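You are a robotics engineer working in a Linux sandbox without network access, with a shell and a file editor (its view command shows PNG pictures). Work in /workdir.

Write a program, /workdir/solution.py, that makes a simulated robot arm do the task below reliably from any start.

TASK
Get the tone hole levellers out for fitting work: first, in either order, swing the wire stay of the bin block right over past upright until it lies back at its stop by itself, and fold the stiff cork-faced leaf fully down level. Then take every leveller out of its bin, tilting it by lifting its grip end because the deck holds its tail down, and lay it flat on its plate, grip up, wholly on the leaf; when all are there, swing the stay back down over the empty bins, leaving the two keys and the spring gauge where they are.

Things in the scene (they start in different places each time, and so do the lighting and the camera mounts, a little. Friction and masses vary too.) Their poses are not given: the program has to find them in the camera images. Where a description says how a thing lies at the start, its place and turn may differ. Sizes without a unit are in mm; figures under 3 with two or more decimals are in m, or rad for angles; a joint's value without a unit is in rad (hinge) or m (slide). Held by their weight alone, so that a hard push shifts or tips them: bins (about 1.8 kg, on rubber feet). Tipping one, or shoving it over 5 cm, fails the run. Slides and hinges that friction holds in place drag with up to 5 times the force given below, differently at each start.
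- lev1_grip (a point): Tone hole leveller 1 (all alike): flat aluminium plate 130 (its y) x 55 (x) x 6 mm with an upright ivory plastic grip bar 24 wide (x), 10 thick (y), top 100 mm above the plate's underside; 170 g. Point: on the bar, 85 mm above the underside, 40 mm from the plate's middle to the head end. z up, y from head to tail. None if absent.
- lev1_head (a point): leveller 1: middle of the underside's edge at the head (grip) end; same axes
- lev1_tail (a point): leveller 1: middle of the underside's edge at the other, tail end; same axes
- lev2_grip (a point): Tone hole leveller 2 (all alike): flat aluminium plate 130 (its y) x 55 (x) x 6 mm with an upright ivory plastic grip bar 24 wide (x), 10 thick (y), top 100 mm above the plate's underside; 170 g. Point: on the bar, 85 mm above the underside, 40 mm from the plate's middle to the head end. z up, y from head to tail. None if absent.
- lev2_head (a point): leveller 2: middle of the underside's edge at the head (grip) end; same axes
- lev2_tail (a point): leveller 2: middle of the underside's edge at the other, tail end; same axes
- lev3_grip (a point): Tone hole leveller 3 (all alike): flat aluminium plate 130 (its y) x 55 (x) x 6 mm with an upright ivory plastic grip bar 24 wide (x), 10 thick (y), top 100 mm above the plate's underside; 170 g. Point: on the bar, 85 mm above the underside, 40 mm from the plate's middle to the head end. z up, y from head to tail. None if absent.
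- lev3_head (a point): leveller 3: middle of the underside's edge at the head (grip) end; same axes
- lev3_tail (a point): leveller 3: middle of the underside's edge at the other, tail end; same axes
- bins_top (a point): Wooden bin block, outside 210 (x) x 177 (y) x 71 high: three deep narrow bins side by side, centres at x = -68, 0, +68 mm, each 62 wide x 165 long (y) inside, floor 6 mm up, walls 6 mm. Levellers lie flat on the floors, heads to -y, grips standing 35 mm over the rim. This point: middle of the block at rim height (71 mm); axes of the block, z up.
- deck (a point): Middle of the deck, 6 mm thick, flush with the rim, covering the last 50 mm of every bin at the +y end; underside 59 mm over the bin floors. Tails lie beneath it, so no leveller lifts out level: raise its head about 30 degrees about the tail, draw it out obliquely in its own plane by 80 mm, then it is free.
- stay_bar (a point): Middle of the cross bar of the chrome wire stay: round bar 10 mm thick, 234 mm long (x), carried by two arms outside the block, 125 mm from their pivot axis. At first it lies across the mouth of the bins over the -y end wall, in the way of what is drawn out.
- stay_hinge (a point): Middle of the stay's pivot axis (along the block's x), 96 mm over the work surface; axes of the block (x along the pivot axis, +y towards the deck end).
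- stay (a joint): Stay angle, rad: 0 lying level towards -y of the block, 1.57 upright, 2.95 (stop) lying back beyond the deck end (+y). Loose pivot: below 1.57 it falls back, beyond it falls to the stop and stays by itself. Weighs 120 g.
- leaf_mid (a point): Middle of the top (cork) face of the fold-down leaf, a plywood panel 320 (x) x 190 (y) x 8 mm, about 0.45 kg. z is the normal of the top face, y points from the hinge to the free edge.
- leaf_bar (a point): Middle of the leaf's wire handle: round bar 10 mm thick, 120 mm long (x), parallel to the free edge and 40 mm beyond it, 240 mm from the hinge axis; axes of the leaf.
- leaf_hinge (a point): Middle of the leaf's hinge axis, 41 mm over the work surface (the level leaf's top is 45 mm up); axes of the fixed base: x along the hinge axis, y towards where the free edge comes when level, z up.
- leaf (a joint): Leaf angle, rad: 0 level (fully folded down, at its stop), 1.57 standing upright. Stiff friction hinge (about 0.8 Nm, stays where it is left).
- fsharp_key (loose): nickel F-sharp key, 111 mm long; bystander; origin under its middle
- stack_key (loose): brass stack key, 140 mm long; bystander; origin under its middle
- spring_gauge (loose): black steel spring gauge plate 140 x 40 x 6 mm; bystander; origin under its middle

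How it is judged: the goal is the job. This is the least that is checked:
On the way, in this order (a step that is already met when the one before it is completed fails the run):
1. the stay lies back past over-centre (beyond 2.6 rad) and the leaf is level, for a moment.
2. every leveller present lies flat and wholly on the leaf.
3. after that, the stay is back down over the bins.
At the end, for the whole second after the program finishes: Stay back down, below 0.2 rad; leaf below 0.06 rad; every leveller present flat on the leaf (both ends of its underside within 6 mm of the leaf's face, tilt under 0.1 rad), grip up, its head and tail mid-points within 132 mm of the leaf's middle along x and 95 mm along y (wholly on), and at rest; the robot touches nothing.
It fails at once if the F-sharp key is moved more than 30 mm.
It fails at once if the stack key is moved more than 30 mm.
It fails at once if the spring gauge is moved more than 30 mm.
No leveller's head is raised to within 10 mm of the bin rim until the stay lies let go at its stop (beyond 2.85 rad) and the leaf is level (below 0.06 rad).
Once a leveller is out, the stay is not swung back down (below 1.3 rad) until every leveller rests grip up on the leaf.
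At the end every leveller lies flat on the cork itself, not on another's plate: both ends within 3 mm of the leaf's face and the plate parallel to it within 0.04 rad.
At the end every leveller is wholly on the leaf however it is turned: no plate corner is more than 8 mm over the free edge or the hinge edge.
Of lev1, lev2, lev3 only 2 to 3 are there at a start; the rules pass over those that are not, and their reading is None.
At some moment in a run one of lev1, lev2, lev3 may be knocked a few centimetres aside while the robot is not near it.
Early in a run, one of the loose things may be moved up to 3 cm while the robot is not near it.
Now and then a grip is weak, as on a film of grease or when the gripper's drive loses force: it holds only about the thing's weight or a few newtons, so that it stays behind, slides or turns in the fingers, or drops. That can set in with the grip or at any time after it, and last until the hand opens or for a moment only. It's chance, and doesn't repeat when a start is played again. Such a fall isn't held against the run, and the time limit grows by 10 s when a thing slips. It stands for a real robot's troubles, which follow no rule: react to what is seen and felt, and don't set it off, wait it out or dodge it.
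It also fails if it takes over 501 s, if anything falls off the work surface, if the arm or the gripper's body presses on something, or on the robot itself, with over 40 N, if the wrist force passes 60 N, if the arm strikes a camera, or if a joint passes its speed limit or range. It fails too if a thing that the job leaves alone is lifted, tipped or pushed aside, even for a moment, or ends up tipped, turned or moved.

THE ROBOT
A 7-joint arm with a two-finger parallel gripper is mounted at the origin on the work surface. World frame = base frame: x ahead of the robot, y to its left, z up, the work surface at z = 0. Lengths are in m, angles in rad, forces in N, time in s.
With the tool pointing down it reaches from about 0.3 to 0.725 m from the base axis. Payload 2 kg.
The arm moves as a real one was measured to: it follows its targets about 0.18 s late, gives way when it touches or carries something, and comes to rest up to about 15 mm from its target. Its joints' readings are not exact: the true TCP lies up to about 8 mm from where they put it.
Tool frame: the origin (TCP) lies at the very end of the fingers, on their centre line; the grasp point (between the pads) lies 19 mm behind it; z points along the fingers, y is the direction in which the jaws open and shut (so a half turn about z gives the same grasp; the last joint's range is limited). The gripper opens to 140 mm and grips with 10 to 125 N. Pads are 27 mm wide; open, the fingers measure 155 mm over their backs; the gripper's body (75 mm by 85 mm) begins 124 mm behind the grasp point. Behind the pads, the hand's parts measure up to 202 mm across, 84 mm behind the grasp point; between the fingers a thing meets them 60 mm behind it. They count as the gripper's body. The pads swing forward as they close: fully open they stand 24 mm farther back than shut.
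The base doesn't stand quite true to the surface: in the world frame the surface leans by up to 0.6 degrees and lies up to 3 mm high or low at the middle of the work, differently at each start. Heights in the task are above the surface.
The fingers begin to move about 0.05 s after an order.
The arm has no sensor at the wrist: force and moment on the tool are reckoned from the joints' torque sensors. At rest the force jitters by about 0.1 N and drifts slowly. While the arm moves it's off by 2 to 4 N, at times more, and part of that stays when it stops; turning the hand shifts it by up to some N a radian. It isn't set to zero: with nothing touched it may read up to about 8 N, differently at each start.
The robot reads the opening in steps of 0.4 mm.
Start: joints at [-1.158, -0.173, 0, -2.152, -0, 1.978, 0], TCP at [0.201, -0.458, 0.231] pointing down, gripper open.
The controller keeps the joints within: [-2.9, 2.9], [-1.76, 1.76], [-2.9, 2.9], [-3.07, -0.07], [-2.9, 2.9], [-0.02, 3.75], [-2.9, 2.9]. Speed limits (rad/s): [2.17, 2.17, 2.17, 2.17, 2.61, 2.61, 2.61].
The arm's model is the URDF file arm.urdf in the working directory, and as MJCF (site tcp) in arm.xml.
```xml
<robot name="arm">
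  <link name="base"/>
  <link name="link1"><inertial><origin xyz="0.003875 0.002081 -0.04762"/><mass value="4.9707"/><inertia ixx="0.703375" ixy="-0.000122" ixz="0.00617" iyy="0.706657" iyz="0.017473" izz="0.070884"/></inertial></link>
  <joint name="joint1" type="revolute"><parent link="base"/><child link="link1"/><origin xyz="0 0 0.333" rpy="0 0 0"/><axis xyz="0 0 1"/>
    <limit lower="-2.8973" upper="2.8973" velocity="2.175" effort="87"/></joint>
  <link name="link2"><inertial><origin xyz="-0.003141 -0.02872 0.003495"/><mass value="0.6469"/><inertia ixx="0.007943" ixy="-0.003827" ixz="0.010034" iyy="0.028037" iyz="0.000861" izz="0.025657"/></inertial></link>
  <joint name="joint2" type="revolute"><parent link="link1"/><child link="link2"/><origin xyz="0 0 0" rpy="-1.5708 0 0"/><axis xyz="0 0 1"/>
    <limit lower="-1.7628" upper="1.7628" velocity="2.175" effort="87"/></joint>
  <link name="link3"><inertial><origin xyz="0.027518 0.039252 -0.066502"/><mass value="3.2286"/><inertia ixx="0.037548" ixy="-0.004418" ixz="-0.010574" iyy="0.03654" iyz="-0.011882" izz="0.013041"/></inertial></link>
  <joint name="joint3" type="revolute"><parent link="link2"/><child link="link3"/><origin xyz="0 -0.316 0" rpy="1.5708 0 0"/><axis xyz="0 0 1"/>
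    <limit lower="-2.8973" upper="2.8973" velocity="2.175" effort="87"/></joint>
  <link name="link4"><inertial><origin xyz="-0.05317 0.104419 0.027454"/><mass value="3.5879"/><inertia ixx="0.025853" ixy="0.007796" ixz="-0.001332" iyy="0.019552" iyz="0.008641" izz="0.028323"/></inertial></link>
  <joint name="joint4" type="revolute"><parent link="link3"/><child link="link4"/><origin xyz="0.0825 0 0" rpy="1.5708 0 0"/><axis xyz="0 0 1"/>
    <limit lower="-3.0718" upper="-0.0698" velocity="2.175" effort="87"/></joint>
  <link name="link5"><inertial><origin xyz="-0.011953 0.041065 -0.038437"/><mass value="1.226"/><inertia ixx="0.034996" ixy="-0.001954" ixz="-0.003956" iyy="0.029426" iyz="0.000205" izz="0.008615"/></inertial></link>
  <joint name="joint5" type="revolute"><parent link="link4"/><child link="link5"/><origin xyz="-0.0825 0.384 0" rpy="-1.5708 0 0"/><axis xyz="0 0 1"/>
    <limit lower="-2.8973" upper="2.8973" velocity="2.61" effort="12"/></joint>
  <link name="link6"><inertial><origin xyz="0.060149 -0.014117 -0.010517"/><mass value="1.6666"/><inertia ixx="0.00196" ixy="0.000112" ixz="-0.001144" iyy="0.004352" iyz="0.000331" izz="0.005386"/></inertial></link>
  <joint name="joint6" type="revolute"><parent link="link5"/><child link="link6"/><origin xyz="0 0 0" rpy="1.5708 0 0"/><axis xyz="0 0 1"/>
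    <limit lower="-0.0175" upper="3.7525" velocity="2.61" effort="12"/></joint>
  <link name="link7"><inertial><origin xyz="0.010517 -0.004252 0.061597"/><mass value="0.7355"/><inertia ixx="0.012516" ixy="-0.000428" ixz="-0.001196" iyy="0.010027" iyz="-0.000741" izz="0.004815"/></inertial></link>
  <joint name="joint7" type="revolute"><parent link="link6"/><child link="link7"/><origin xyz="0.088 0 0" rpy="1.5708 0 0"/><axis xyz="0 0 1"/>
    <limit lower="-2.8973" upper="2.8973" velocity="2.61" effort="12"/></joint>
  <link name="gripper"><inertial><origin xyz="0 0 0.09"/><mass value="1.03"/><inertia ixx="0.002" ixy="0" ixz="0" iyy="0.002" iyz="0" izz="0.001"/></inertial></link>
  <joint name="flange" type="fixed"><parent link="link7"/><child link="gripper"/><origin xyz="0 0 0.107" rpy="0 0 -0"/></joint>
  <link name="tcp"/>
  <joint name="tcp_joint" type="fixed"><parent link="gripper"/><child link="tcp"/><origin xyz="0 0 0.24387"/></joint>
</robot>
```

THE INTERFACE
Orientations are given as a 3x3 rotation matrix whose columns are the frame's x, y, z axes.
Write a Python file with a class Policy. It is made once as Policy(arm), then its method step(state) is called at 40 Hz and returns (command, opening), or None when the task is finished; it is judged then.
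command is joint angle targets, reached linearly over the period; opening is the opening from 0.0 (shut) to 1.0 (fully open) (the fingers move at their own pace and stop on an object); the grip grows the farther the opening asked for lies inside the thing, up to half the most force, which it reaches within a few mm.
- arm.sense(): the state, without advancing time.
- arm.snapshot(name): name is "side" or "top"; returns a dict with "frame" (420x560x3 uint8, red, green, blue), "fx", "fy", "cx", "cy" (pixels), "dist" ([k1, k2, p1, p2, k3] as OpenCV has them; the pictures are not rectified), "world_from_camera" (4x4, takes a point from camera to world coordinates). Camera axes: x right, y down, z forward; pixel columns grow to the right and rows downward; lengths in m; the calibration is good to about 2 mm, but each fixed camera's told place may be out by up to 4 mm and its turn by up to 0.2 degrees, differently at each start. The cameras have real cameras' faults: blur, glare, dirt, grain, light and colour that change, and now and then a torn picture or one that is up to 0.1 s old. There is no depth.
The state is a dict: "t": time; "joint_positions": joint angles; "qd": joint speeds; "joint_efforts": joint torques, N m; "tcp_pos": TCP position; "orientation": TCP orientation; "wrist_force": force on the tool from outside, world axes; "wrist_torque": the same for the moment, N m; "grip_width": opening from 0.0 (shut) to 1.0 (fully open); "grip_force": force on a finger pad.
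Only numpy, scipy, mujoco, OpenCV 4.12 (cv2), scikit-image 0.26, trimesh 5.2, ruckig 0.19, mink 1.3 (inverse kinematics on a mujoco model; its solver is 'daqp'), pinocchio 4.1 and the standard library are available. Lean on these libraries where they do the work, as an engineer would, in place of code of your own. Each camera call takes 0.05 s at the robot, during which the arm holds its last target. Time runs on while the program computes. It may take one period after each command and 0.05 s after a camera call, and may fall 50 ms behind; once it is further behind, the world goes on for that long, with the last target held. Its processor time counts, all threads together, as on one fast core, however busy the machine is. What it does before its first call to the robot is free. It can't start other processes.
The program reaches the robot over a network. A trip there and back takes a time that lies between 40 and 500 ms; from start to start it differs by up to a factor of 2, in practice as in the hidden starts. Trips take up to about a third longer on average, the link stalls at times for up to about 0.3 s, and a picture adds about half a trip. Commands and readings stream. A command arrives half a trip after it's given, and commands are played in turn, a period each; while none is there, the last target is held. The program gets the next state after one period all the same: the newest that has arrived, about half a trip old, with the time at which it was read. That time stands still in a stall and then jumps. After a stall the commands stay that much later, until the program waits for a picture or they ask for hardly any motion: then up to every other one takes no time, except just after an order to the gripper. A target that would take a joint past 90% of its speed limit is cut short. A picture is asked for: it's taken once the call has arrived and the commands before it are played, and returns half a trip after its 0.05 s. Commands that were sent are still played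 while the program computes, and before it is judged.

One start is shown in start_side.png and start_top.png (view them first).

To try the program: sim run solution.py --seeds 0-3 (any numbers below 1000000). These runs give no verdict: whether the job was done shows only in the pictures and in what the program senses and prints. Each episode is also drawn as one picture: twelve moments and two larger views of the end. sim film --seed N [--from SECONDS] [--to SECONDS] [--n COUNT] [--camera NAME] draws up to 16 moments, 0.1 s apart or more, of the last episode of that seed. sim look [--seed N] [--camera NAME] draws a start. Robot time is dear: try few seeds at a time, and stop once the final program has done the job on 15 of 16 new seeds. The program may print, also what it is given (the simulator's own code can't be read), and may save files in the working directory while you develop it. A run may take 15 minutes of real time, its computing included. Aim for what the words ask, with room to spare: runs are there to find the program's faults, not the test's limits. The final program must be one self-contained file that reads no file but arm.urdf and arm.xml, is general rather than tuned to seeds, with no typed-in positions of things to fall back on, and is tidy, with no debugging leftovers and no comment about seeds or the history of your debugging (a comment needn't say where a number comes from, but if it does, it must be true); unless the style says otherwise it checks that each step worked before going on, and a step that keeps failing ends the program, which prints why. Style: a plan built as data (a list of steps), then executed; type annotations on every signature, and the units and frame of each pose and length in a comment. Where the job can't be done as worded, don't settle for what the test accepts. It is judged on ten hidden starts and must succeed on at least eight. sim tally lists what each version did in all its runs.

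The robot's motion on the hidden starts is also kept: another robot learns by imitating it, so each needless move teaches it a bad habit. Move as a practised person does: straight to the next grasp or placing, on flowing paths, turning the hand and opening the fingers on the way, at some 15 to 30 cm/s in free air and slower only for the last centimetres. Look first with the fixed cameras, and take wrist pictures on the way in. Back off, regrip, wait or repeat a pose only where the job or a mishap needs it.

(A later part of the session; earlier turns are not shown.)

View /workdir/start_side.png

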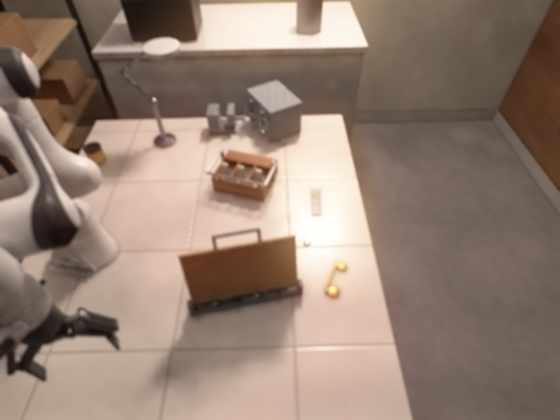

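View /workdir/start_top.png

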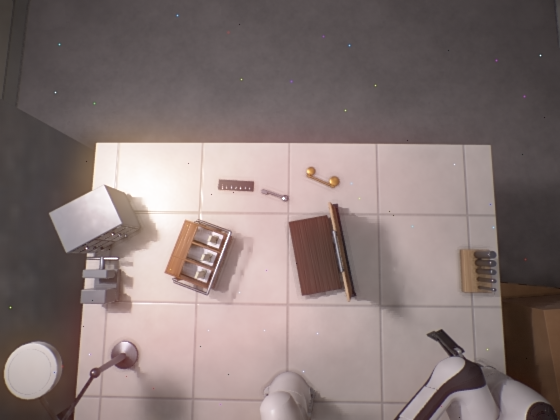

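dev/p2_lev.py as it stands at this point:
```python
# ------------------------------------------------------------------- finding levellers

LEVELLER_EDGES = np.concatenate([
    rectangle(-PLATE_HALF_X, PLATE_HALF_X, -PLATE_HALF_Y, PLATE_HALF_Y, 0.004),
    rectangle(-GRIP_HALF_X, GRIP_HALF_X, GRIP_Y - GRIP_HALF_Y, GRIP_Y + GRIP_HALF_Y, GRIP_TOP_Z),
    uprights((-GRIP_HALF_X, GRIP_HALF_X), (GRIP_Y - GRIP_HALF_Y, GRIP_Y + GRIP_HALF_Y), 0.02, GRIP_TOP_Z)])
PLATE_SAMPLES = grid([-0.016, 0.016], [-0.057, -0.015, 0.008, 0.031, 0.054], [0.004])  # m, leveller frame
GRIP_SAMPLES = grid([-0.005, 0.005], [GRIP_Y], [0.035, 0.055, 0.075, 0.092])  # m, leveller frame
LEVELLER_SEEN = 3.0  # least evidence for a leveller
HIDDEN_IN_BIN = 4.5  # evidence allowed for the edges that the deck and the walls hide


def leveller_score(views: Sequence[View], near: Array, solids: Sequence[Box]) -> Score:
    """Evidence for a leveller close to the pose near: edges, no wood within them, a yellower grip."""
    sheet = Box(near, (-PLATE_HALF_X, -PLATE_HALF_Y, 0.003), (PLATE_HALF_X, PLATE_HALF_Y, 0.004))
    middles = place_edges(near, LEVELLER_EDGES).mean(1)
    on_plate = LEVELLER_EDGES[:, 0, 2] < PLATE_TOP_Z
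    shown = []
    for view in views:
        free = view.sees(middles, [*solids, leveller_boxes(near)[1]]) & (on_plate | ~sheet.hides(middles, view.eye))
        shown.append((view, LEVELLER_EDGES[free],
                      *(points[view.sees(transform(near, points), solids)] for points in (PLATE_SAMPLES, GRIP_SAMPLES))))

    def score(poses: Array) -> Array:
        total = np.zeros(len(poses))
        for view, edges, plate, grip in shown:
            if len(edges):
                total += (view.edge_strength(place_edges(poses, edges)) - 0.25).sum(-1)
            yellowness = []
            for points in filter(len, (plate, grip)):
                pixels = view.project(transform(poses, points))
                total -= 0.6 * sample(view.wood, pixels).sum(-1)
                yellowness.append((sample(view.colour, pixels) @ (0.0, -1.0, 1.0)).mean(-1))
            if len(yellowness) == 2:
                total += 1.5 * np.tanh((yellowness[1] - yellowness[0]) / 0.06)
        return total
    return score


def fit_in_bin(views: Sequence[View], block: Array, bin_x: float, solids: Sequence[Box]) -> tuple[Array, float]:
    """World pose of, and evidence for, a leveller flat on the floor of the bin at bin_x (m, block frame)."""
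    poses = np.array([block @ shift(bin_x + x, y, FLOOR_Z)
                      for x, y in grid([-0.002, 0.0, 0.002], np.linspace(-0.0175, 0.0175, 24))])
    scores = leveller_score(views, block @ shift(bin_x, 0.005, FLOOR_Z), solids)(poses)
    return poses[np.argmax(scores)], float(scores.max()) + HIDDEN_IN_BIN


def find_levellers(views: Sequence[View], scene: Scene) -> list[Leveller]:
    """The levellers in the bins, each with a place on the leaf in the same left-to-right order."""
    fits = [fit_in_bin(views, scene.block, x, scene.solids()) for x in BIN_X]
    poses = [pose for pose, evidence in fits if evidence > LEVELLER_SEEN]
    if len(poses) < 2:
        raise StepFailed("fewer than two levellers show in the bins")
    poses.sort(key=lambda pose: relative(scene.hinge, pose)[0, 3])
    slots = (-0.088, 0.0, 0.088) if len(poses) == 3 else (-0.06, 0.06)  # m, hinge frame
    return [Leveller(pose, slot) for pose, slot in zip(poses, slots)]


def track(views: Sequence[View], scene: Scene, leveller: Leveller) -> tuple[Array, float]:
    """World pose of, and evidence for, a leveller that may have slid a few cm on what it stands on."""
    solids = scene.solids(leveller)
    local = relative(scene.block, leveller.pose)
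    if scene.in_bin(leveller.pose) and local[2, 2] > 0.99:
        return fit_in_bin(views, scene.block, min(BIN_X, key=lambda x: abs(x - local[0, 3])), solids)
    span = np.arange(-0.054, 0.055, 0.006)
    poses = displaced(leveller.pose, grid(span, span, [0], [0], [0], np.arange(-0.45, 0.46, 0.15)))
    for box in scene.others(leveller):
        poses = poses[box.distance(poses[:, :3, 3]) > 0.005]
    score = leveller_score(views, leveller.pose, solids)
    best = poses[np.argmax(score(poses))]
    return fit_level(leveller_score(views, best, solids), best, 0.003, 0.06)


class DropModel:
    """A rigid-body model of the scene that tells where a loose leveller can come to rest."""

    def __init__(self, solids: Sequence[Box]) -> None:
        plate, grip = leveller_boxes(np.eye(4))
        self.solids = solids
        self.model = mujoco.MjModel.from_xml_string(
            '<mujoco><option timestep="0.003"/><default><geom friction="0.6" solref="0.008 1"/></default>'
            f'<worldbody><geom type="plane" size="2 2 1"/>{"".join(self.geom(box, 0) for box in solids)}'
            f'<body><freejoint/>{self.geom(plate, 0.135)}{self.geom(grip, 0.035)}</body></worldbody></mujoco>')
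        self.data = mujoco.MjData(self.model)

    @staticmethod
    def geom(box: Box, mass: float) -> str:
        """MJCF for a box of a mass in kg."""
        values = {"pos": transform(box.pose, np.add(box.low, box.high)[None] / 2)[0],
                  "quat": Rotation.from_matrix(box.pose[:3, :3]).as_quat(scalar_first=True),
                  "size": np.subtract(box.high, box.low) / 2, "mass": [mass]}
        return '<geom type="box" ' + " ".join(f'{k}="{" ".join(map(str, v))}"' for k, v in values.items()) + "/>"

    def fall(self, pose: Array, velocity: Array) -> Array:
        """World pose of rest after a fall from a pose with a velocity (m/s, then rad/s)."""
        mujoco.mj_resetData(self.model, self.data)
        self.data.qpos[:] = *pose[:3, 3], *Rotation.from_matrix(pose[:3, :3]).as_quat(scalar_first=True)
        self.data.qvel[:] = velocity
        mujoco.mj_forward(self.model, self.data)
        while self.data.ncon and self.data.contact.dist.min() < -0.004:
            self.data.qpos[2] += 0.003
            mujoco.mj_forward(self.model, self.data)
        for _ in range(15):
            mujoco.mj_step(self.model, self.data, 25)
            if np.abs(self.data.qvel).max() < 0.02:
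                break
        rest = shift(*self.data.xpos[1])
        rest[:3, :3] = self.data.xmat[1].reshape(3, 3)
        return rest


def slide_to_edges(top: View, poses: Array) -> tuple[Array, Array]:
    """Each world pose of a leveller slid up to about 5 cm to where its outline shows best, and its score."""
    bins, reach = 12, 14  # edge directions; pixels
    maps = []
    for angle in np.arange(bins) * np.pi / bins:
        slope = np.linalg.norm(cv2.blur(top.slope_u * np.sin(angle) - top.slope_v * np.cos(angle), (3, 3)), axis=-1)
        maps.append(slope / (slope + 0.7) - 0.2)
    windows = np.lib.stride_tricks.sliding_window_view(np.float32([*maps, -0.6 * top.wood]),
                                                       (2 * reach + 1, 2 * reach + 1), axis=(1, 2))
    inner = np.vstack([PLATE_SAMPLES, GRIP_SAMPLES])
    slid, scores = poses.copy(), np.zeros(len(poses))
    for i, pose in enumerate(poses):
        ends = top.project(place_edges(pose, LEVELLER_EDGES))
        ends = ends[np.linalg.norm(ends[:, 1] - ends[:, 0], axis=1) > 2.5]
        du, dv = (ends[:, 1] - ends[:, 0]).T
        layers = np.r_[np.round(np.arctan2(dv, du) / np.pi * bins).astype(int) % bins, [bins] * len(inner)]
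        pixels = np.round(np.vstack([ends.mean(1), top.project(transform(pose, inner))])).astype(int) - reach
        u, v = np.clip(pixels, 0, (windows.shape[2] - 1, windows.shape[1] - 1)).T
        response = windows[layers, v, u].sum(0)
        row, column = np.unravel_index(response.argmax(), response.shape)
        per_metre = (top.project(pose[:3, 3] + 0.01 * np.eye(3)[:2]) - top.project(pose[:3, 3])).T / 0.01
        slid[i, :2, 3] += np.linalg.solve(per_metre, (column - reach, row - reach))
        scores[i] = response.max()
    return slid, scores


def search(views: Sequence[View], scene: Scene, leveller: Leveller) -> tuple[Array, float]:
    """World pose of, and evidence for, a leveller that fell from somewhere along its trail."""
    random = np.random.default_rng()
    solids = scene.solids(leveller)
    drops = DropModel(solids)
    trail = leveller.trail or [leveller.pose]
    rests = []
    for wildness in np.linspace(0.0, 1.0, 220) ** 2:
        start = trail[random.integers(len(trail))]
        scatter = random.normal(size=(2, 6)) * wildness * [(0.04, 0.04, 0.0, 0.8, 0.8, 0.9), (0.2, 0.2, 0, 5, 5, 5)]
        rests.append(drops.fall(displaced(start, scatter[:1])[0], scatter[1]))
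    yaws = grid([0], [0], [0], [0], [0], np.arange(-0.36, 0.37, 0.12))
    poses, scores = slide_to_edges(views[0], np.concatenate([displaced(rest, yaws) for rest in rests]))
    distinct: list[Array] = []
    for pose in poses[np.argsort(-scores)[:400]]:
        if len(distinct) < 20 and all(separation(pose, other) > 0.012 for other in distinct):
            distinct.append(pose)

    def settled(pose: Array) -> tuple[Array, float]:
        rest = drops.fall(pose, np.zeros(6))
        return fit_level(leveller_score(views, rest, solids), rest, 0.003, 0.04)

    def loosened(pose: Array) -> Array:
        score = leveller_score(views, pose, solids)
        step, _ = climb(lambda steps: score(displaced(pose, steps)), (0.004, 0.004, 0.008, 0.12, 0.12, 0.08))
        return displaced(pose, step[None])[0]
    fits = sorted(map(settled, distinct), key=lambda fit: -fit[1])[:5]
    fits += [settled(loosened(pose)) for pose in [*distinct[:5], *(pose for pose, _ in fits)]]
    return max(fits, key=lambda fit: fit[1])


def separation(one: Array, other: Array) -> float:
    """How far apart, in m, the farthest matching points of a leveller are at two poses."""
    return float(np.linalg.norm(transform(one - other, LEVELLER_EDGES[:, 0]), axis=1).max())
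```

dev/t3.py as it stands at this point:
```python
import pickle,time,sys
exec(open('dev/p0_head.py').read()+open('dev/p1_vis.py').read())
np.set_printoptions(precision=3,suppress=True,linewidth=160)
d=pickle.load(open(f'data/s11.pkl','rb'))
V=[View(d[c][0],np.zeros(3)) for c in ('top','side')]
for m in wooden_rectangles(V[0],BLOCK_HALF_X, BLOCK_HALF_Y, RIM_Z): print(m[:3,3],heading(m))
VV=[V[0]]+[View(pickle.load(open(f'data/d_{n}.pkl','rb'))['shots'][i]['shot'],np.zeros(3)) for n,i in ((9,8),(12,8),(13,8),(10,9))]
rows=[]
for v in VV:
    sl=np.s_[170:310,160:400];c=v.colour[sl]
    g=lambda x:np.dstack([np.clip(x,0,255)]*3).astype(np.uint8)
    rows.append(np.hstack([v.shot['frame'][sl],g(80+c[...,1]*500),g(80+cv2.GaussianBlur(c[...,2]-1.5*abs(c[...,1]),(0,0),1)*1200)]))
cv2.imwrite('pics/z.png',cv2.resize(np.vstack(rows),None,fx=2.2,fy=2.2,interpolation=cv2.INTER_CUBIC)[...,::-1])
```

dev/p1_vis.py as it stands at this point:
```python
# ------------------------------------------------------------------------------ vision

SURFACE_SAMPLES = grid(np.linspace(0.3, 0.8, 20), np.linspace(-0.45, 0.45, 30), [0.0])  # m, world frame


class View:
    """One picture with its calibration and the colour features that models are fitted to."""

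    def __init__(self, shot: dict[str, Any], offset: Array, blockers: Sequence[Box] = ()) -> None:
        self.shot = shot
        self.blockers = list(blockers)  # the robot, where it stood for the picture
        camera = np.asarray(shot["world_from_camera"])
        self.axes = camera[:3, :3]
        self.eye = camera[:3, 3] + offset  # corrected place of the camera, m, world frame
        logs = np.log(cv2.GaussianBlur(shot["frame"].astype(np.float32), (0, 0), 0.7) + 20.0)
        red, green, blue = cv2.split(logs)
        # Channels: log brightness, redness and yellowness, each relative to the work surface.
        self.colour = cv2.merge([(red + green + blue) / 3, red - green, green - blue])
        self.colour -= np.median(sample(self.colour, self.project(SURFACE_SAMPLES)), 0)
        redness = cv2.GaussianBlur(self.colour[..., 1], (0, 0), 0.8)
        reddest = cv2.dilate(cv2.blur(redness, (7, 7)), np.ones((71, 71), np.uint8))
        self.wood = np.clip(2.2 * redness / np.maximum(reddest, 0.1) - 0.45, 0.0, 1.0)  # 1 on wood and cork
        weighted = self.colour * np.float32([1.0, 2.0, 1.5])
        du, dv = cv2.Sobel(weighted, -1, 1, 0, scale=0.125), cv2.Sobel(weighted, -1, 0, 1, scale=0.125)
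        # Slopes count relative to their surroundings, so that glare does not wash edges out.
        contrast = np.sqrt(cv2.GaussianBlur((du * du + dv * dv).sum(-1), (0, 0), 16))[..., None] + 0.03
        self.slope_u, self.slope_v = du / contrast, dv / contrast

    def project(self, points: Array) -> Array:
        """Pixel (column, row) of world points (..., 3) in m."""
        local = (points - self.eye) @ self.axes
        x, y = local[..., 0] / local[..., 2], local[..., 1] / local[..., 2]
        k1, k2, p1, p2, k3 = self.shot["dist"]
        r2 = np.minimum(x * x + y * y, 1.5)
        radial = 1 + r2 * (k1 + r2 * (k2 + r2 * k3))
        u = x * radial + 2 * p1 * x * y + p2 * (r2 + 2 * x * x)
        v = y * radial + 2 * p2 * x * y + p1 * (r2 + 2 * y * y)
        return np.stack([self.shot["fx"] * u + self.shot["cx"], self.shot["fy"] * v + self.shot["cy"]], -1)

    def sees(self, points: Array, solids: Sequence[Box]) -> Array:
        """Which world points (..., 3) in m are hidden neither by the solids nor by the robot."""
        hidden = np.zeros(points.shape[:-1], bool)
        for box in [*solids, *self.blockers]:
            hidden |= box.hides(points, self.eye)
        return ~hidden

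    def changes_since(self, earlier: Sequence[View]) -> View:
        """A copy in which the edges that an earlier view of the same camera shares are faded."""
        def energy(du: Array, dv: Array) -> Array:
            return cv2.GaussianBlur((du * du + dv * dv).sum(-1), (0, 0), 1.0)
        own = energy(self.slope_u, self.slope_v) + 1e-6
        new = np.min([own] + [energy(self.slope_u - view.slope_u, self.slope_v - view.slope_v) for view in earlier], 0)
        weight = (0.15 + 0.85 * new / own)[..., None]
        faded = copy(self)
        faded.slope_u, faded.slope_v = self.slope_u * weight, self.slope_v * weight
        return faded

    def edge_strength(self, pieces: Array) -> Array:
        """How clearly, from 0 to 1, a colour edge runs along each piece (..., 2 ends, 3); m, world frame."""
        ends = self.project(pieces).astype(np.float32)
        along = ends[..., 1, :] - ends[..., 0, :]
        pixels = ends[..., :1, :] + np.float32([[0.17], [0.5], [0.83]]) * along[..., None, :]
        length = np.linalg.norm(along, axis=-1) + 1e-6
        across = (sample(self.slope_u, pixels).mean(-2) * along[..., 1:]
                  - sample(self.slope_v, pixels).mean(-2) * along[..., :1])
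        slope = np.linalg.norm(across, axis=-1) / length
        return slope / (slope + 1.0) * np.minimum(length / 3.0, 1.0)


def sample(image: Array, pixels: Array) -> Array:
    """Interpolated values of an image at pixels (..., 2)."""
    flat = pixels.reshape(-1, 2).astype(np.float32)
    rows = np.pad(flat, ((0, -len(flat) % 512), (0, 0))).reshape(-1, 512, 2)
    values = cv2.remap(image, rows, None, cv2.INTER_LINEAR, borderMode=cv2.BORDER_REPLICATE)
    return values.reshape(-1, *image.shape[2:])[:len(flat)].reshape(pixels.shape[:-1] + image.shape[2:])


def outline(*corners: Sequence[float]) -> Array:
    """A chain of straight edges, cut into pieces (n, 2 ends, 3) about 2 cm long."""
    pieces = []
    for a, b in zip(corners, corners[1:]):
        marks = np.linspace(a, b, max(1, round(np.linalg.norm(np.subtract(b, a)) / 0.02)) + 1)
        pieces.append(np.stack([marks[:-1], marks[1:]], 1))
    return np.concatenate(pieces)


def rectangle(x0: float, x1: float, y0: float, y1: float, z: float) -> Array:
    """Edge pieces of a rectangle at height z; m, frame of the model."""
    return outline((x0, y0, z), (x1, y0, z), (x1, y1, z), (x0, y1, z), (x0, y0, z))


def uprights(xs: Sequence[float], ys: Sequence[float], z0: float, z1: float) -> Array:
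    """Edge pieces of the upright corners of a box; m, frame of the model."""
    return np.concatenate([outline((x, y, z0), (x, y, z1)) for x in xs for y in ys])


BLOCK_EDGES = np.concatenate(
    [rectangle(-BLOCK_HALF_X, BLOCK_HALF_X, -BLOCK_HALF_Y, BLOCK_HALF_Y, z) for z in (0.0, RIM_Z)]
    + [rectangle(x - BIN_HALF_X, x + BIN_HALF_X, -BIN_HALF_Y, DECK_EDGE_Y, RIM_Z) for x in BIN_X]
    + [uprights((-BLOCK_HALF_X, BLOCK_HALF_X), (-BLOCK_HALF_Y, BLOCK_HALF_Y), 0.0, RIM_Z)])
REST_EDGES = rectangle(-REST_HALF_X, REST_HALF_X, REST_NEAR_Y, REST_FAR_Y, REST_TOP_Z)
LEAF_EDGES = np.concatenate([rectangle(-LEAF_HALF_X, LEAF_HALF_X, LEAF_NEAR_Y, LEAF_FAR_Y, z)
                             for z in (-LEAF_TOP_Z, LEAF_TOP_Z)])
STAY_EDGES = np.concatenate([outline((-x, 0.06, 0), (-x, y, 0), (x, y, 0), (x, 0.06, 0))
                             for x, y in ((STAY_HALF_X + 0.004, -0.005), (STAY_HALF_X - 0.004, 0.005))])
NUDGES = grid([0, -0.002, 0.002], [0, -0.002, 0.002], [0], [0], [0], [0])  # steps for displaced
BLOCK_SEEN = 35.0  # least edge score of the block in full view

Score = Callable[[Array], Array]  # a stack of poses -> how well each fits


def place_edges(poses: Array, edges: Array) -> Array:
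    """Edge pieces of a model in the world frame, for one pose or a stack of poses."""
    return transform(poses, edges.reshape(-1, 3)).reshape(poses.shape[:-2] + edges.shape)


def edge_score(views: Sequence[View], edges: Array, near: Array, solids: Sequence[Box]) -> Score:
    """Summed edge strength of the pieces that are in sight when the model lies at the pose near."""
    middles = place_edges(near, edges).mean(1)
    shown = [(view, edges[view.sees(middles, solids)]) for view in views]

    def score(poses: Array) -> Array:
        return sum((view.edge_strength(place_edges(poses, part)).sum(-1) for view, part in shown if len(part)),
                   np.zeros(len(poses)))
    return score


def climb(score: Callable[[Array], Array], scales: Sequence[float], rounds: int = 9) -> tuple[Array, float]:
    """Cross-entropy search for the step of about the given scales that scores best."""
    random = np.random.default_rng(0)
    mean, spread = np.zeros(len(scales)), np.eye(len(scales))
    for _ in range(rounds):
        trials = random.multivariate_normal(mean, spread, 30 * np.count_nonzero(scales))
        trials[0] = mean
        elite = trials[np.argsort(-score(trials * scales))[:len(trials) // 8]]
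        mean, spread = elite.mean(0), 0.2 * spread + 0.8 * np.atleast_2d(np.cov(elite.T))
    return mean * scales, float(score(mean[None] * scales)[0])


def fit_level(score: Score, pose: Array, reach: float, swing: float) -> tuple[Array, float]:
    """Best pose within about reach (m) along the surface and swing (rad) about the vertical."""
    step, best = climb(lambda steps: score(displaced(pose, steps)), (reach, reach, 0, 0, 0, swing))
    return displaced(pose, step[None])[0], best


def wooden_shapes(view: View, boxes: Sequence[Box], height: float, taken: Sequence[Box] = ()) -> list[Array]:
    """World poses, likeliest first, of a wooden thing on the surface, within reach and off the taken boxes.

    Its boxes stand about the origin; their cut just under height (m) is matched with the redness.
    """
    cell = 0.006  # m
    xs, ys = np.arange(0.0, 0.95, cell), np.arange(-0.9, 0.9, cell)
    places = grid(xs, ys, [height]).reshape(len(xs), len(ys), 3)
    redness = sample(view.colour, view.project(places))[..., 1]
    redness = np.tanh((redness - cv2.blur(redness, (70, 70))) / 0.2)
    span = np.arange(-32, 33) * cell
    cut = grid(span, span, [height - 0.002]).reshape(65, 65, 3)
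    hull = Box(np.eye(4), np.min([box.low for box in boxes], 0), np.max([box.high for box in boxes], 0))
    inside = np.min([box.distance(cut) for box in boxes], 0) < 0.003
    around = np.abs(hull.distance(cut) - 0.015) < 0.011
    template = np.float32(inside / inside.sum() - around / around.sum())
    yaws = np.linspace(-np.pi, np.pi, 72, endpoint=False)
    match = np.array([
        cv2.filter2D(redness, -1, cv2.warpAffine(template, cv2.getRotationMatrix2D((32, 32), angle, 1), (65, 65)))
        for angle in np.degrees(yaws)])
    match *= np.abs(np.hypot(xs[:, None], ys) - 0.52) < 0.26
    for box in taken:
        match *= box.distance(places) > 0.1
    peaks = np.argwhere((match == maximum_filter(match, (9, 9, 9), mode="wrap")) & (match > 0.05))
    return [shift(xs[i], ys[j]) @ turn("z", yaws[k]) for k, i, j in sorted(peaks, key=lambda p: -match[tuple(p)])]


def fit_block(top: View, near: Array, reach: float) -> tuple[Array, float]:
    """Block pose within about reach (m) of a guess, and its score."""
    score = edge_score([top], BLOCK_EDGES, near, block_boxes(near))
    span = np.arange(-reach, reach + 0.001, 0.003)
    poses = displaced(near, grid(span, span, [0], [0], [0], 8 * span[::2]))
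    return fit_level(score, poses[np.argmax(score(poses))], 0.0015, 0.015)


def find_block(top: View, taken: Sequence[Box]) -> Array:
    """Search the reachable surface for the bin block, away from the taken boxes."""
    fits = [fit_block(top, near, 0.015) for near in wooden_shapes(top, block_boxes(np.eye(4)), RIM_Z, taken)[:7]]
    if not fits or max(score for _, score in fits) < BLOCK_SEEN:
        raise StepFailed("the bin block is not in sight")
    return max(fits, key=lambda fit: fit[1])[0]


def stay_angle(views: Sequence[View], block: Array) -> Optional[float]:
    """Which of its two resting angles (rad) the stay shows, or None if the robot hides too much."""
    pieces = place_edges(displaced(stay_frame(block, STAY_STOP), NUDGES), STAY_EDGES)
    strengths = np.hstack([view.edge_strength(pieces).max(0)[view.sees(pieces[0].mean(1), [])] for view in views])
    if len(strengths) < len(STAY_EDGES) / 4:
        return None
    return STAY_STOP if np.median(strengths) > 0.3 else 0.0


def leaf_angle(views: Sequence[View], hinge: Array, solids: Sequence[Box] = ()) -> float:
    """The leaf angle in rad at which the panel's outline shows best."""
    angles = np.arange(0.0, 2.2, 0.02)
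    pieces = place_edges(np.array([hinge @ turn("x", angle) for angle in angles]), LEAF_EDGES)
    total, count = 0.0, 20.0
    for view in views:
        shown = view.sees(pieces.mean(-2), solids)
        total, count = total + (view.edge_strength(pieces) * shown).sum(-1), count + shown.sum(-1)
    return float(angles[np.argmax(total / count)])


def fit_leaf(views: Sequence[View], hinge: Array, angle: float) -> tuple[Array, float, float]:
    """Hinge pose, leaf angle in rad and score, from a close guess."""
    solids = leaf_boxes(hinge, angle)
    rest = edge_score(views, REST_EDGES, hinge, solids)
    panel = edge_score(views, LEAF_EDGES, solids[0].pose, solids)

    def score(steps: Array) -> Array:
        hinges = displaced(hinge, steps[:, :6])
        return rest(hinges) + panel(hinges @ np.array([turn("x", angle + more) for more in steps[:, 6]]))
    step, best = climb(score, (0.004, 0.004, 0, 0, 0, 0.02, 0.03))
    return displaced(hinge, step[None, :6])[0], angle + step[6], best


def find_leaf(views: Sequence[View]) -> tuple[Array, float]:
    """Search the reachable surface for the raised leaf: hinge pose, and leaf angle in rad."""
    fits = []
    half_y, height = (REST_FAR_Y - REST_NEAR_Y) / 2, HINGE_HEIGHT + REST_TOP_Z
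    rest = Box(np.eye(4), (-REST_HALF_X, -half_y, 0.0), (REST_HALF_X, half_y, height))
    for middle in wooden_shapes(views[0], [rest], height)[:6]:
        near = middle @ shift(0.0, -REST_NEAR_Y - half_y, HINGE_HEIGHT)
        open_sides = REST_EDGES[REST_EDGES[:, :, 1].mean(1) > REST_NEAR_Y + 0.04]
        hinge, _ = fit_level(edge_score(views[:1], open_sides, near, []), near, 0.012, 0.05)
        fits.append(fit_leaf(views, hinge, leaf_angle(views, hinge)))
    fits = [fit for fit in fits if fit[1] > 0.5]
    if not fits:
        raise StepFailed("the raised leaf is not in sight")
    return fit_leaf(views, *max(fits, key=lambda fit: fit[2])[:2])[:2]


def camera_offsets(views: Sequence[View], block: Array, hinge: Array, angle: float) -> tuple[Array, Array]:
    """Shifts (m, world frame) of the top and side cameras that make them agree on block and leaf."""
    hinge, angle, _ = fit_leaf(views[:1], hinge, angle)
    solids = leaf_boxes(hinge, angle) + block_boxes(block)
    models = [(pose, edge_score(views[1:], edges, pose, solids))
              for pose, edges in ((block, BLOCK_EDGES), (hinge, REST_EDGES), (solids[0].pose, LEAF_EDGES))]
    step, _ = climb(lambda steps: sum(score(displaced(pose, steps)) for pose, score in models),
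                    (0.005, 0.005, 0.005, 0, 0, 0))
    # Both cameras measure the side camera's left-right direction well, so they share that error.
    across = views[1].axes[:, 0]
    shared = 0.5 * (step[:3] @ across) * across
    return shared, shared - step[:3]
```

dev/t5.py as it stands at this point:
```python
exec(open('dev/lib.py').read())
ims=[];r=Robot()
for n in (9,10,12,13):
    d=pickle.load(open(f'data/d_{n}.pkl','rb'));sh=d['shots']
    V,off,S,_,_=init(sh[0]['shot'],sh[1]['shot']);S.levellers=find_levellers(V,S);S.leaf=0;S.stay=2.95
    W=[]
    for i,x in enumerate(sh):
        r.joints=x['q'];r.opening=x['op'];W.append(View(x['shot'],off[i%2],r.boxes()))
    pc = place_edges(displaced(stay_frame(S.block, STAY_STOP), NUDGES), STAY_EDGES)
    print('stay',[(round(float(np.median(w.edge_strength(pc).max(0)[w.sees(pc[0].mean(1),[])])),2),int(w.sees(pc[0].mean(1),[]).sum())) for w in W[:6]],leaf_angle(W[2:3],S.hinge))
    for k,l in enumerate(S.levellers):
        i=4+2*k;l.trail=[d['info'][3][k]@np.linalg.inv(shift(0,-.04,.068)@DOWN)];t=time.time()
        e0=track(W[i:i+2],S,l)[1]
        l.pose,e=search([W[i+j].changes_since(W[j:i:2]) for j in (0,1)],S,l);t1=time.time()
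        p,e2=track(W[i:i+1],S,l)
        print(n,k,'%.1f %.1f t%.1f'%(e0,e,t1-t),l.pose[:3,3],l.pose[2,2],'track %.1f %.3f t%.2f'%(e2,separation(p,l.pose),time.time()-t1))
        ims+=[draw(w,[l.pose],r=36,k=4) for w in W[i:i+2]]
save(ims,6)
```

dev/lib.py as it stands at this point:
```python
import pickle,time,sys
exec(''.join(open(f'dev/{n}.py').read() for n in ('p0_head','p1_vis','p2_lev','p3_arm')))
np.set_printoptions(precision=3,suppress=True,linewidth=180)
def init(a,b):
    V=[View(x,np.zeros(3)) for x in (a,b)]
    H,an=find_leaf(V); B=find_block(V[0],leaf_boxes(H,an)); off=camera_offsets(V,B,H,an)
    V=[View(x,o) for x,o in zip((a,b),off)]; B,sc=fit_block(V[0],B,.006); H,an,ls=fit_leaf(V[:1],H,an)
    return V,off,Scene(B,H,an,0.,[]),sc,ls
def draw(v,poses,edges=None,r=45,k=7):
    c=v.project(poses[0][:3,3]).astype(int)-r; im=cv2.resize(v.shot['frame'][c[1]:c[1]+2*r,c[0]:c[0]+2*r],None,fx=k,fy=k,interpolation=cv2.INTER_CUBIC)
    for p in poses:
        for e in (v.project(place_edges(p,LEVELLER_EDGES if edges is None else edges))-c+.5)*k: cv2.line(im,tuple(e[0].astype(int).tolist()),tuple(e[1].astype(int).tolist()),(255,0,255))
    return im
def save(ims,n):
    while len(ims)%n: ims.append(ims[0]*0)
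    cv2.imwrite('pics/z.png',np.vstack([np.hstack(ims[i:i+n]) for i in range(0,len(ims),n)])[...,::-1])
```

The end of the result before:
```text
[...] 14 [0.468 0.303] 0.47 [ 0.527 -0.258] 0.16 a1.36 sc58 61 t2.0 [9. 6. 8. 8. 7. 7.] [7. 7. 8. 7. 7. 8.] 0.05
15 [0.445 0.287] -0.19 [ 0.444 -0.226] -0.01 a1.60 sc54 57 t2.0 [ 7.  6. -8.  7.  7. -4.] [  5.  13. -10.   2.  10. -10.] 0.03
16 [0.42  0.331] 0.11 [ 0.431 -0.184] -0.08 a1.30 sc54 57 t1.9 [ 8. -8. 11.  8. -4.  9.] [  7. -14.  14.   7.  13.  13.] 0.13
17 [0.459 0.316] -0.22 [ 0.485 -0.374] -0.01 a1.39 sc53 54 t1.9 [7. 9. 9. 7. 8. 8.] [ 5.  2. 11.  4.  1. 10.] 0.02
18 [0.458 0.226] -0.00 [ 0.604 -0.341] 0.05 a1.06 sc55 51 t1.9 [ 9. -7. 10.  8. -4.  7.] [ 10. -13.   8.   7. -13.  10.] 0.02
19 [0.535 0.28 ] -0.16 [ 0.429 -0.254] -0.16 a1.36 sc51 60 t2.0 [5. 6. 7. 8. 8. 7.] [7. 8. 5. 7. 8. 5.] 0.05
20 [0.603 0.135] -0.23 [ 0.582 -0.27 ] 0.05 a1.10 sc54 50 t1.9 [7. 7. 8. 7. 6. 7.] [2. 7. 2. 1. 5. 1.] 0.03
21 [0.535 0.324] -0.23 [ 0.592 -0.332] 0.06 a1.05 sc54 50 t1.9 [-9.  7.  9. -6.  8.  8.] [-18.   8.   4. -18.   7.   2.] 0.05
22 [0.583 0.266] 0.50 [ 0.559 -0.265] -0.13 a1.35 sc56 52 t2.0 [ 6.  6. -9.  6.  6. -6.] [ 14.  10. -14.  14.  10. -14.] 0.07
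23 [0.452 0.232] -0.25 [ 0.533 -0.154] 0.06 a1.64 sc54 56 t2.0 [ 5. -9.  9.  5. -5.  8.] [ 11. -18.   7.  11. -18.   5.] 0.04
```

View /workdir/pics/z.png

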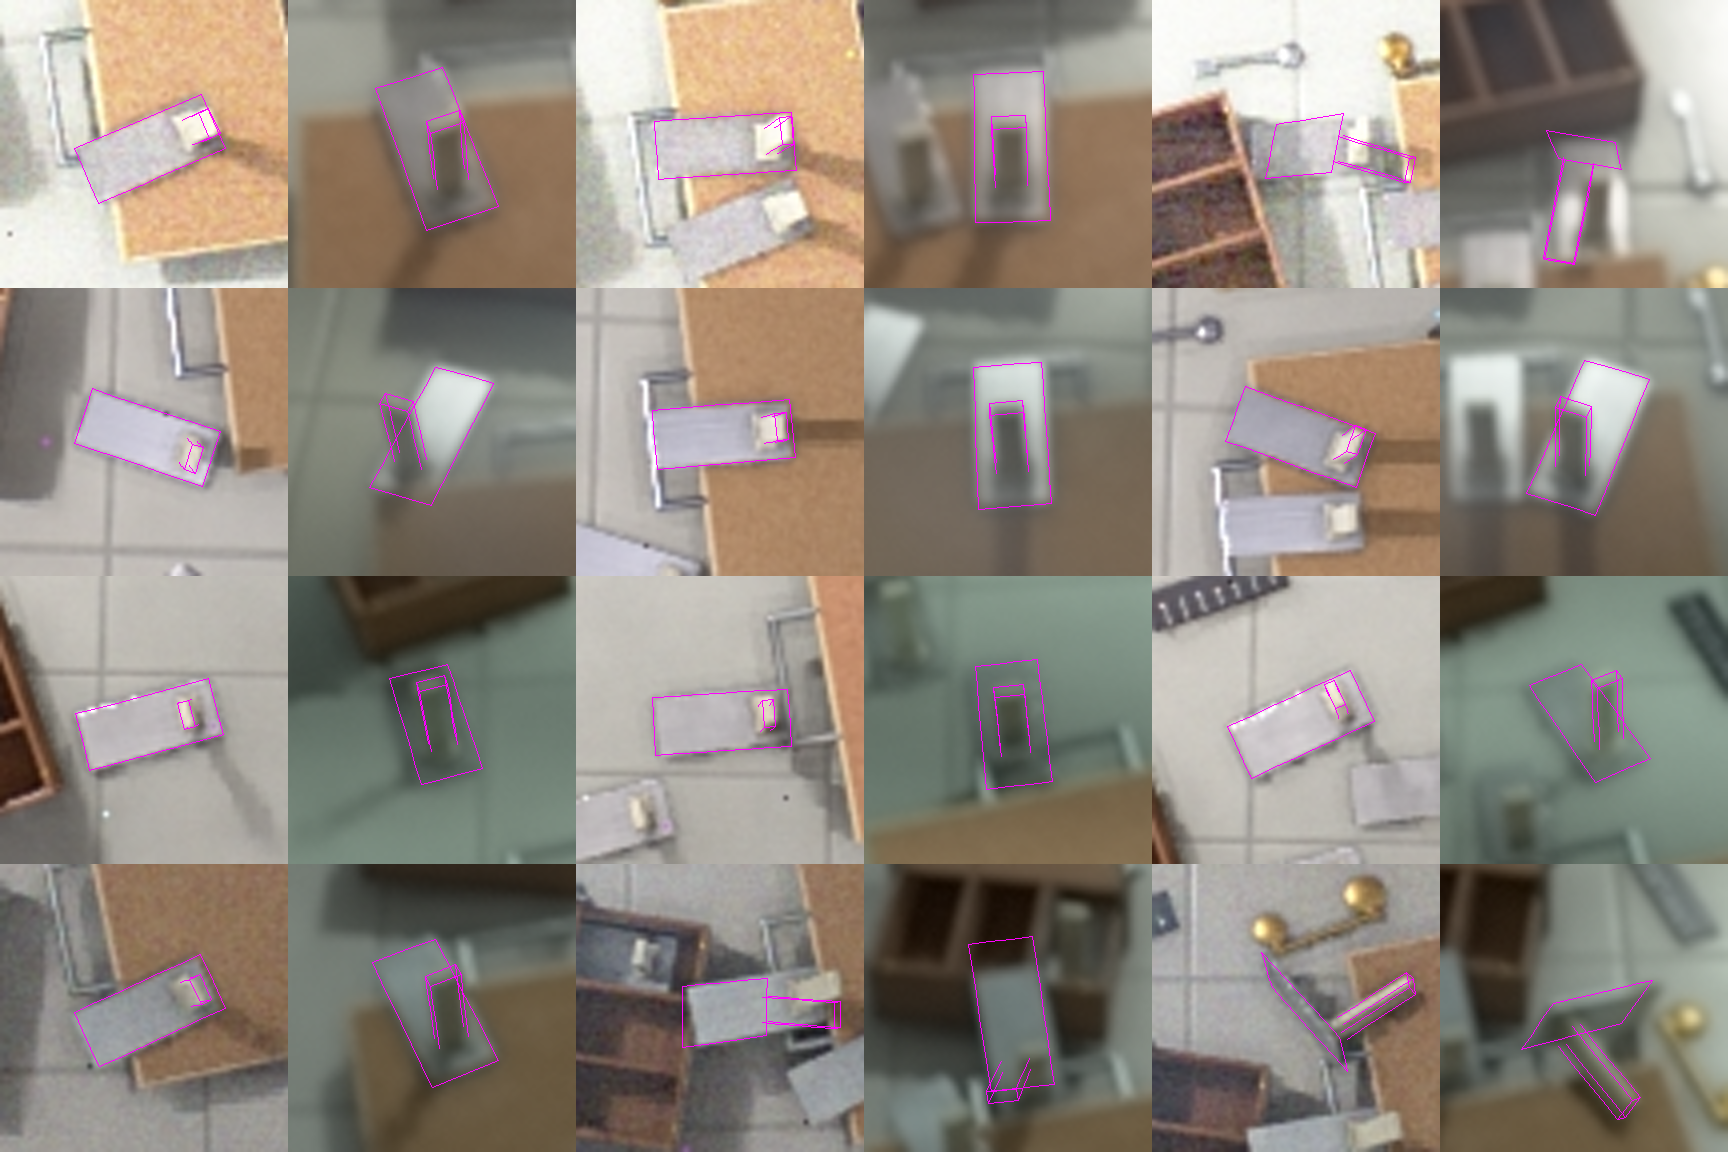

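```bash
cd /workdir; python3 - <<'E'
p='dev/p2_lev.py';s=open(p).read()
s=s.replace("LEVELLER_SEEN = 3.0","LEVELLER_SEEN = 1.5")
s=s.replace('''    windows = np.lib.stride_tricks.sliding_window_view(np.float32([*maps, -0.6 * top.wood]),
                                                       (2 * reach + 1, 2 * reach + 1), axis=(1, 2))
''','''    yellowness = cv2.blur(top.colour[..., 2] - top.colour[..., 1], (3, 3))
    yellowness = 1.5 * np.tanh(yellowness / 0.06) * (1 - top.wood)
    maps += [-0.6 * top.wood - yellowness / len(PLATE_SAMPLES), -0.6 * top.wood + yellowness / len(GRIP_SAMPLES)]
    windows = np.lib.stride_tricks.sliding_window_view(np.float32(maps), (2 * reach + 1,) * 2, axis=(1, 2))
    inner_layers = [bins] * len(PLATE_SAMPLES) + [bins + 1] * len(GRIP_SAMPLES)
''').replace("[bins] * len(inner)]","inner_layers]")
a=s.index("    distinct: list");b=s.index("def separation")
s=s[:a]+'''    ranked = poses[np.argsort(-scores)]
    # Upright, leaning and toppled poses show different numbers of edges, so each kind has its own shortlist.
    kinds = np.digitize(ranked[:, 2, 2], (0.7, 0.995))
    shortlist = [pose for kind in range(3) for pose in distinct(ranked[kinds == kind][:150], 10)]

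    def settled(pose: Array) -> tuple[Array, float]:
        rest = drops.fall(pose, np.zeros(6))
        return fit_level(leveller_score(views, rest, solids), rest, 0.004, 0.05)

    def loosened(pose: Array) -> tuple[Array, float]:
        score = leveller_score(views, pose, solids)
        step, _ = climb(lambda steps: score(displaced(pose, steps)), (0.005, 0.005, 0.008, 0.15, 0.15, 0.08))
        free = displaced(pose, step[None])[0]
        gap = abs(clearance(transform(free, LEVELLER_POINTS), solids))  # m that it floats or sinks in
        return free, leveller_score(views, free, solids)(free[None])[0] - 2.0 - 300 * gap
    fits = sorted(map(settled, shortlist), key=lambda fit: -fit[1])[:6]
    loose = sorted(map(loosened, shortlist[::2] + [pose for pose, _ in fits]), key=lambda fit: -fit[1])[:6]
    return max(fits + loose + [settled(pose) for pose, _ in loose], key=lambda fit: fit[1] + fit[0][2, 2])


def distinct(poses: Array, count: int) -> list[Array]:
    """The first count poses of a leveller that are no near repeats of an earlier one."""
    kept: list[Array] = []
    for pose in poses:
        if len(kept) < count and all(separation(pose, other) > 0.015 for other in kept):
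            kept.append(pose)
    return kept


'''+s[b:]
s=s.replace("LEVELLER_EDGES[:, 0]), axis","LEVELLER_POINTS), axis").replace("PLATE_SAMPLES = grid","""PLATE_POINTS = grid(np.linspace(-PLATE_HALF_X, PLATE_HALF_X, 5), np.linspace(-PLATE_HALF_Y, PLATE_HALF_Y, 10), [0.0])
LEVELLER_POINTS = np.vstack([  # m, leveller frame: for clearance checks
    PLATE_POINTS, grid([-GRIP_HALF_X, GRIP_HALF_X], [GRIP_Y], np.linspace(0.02, GRIP_TOP_Z, 5))])
PLATE_SAMPLES = grid""")
open(p,'w').write(s)
p='dev/p1_vis.py';s=open(p).read()
a=s.index("def camera_offsets")
s=s[:a]+'''def camera_error(view: View, scene: Scene) -> Array:
    """Shift (m, world frame) of a camera that makes its picture agree with the known block and leaf."""
    models = [(pose, edge_score([view], edges, pose, scene.solids())) for pose, edges in (
        (scene.block, BLOCK_EDGES), (scene.hinge, REST_EDGES), (scene.hinge @ turn("x", scene.leaf), LEAF_EDGES))]
    sideways = np.hstack([view.axes[:, :2].T, np.zeros((2, 3))])
    step, _ = climb(lambda steps: sum(score(displaced(pose, steps @ sideways)) for pose, score in models),
                    (0.006, 0.006))
    return -(step @ sideways)[:3]


'''
open(p,'w').write(s)
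p='dev/lib.py';s=open(p).read()
s=s.replace("off=camera_offsets(V,B,H,an)","H,an,_=fit_leaf(V[:1],H,an); off=[np.zeros(3),camera_error(V[1],Scene(B,H,an,0.,[]))]")
open(p,'w').write(s)
E
export OMP_NUM_THREADS=1; python3 dev/t5.py
```

View /workdir/pics/z.png

```text
stay [(0.02, 35), (0.03, 35), (0.51, 2), (0.4, 25), (0.49, 35), (0.41, 35)] 0.14
9 0 -13.4 9.4 t2.8 [ 0.551 -0.159  0.046] 0.9999519591272199 track 5.7 0.002 t0.06
9 1 -10.0 12.0 t2.7 [ 0.629 -0.149  0.046] 0.9998836208892601 track 5.0 0.003 t0.05
9 2 -7.2 5.9 t3.0 [ 0.706 -0.026 -0.   ] 0.9999999884857901 track 1.7 0.005 t0.06
stay [(0.03, 35), (0.03, 35), (0.49, 14), (0.36, 27), (0.51, 35), (0.42, 35)] 0.0
10 0 -10.5 9.7 t2.3 [ 0.417 -0.03  -0.   ] 0.9999999999915913 track 3.2 0.001 t0.05
10 1 -9.0 15.3 t2.6 [ 0.548 -0.116  0.046] 0.9999647857648518 track 6.4 0.006 t0.06
10 2 -6.7 13.4 t2.9 [ 0.628 -0.119  0.045] 0.9999999999709043 track 5.6 0.001 t0.05
stay [(0.06, 35), (0.22, 35), (0.37, 14), (0.41, 28), (0.53, 35), (0.42, 35)] 0.12
12 0 -15.1 3.0 t3.0 [ 0.439  0.135 -0.   ] 0.9999999999646786 track 3.4 0.002 t0.05
12 1 -16.8 1.1 t2.9 [ 0.535  0.031 -0.   ] 0.9999999995546621 track 1.7 0.013 t0.05
12 2 -15.8 5.1 t3.0 [ 0.599  0.134 -0.   ] 0.9999999998994168 track 2.8 0.002 t0.05
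stay [(0.12, 35), (0.04, 35), (0.55, 9), (0.34, 25), (0.51, 35), (0.44, 35)] 0.12
13 0 -10.4 10.1 t2.7 [ 0.514 -0.078  0.045] 0.9999999995798835 track 4.7 0.005 t0.05
13 1 -12.0 12.2 t2.9 [0.571 0.022 0.056] 0.9503865919018633 track 8.9 0.001 t0.05
13 2 -12.3 4.2 t2.8 [0.659 0.025 0.06 ] -0.4637597771146742 track 3.6 0.002 t0.05
```

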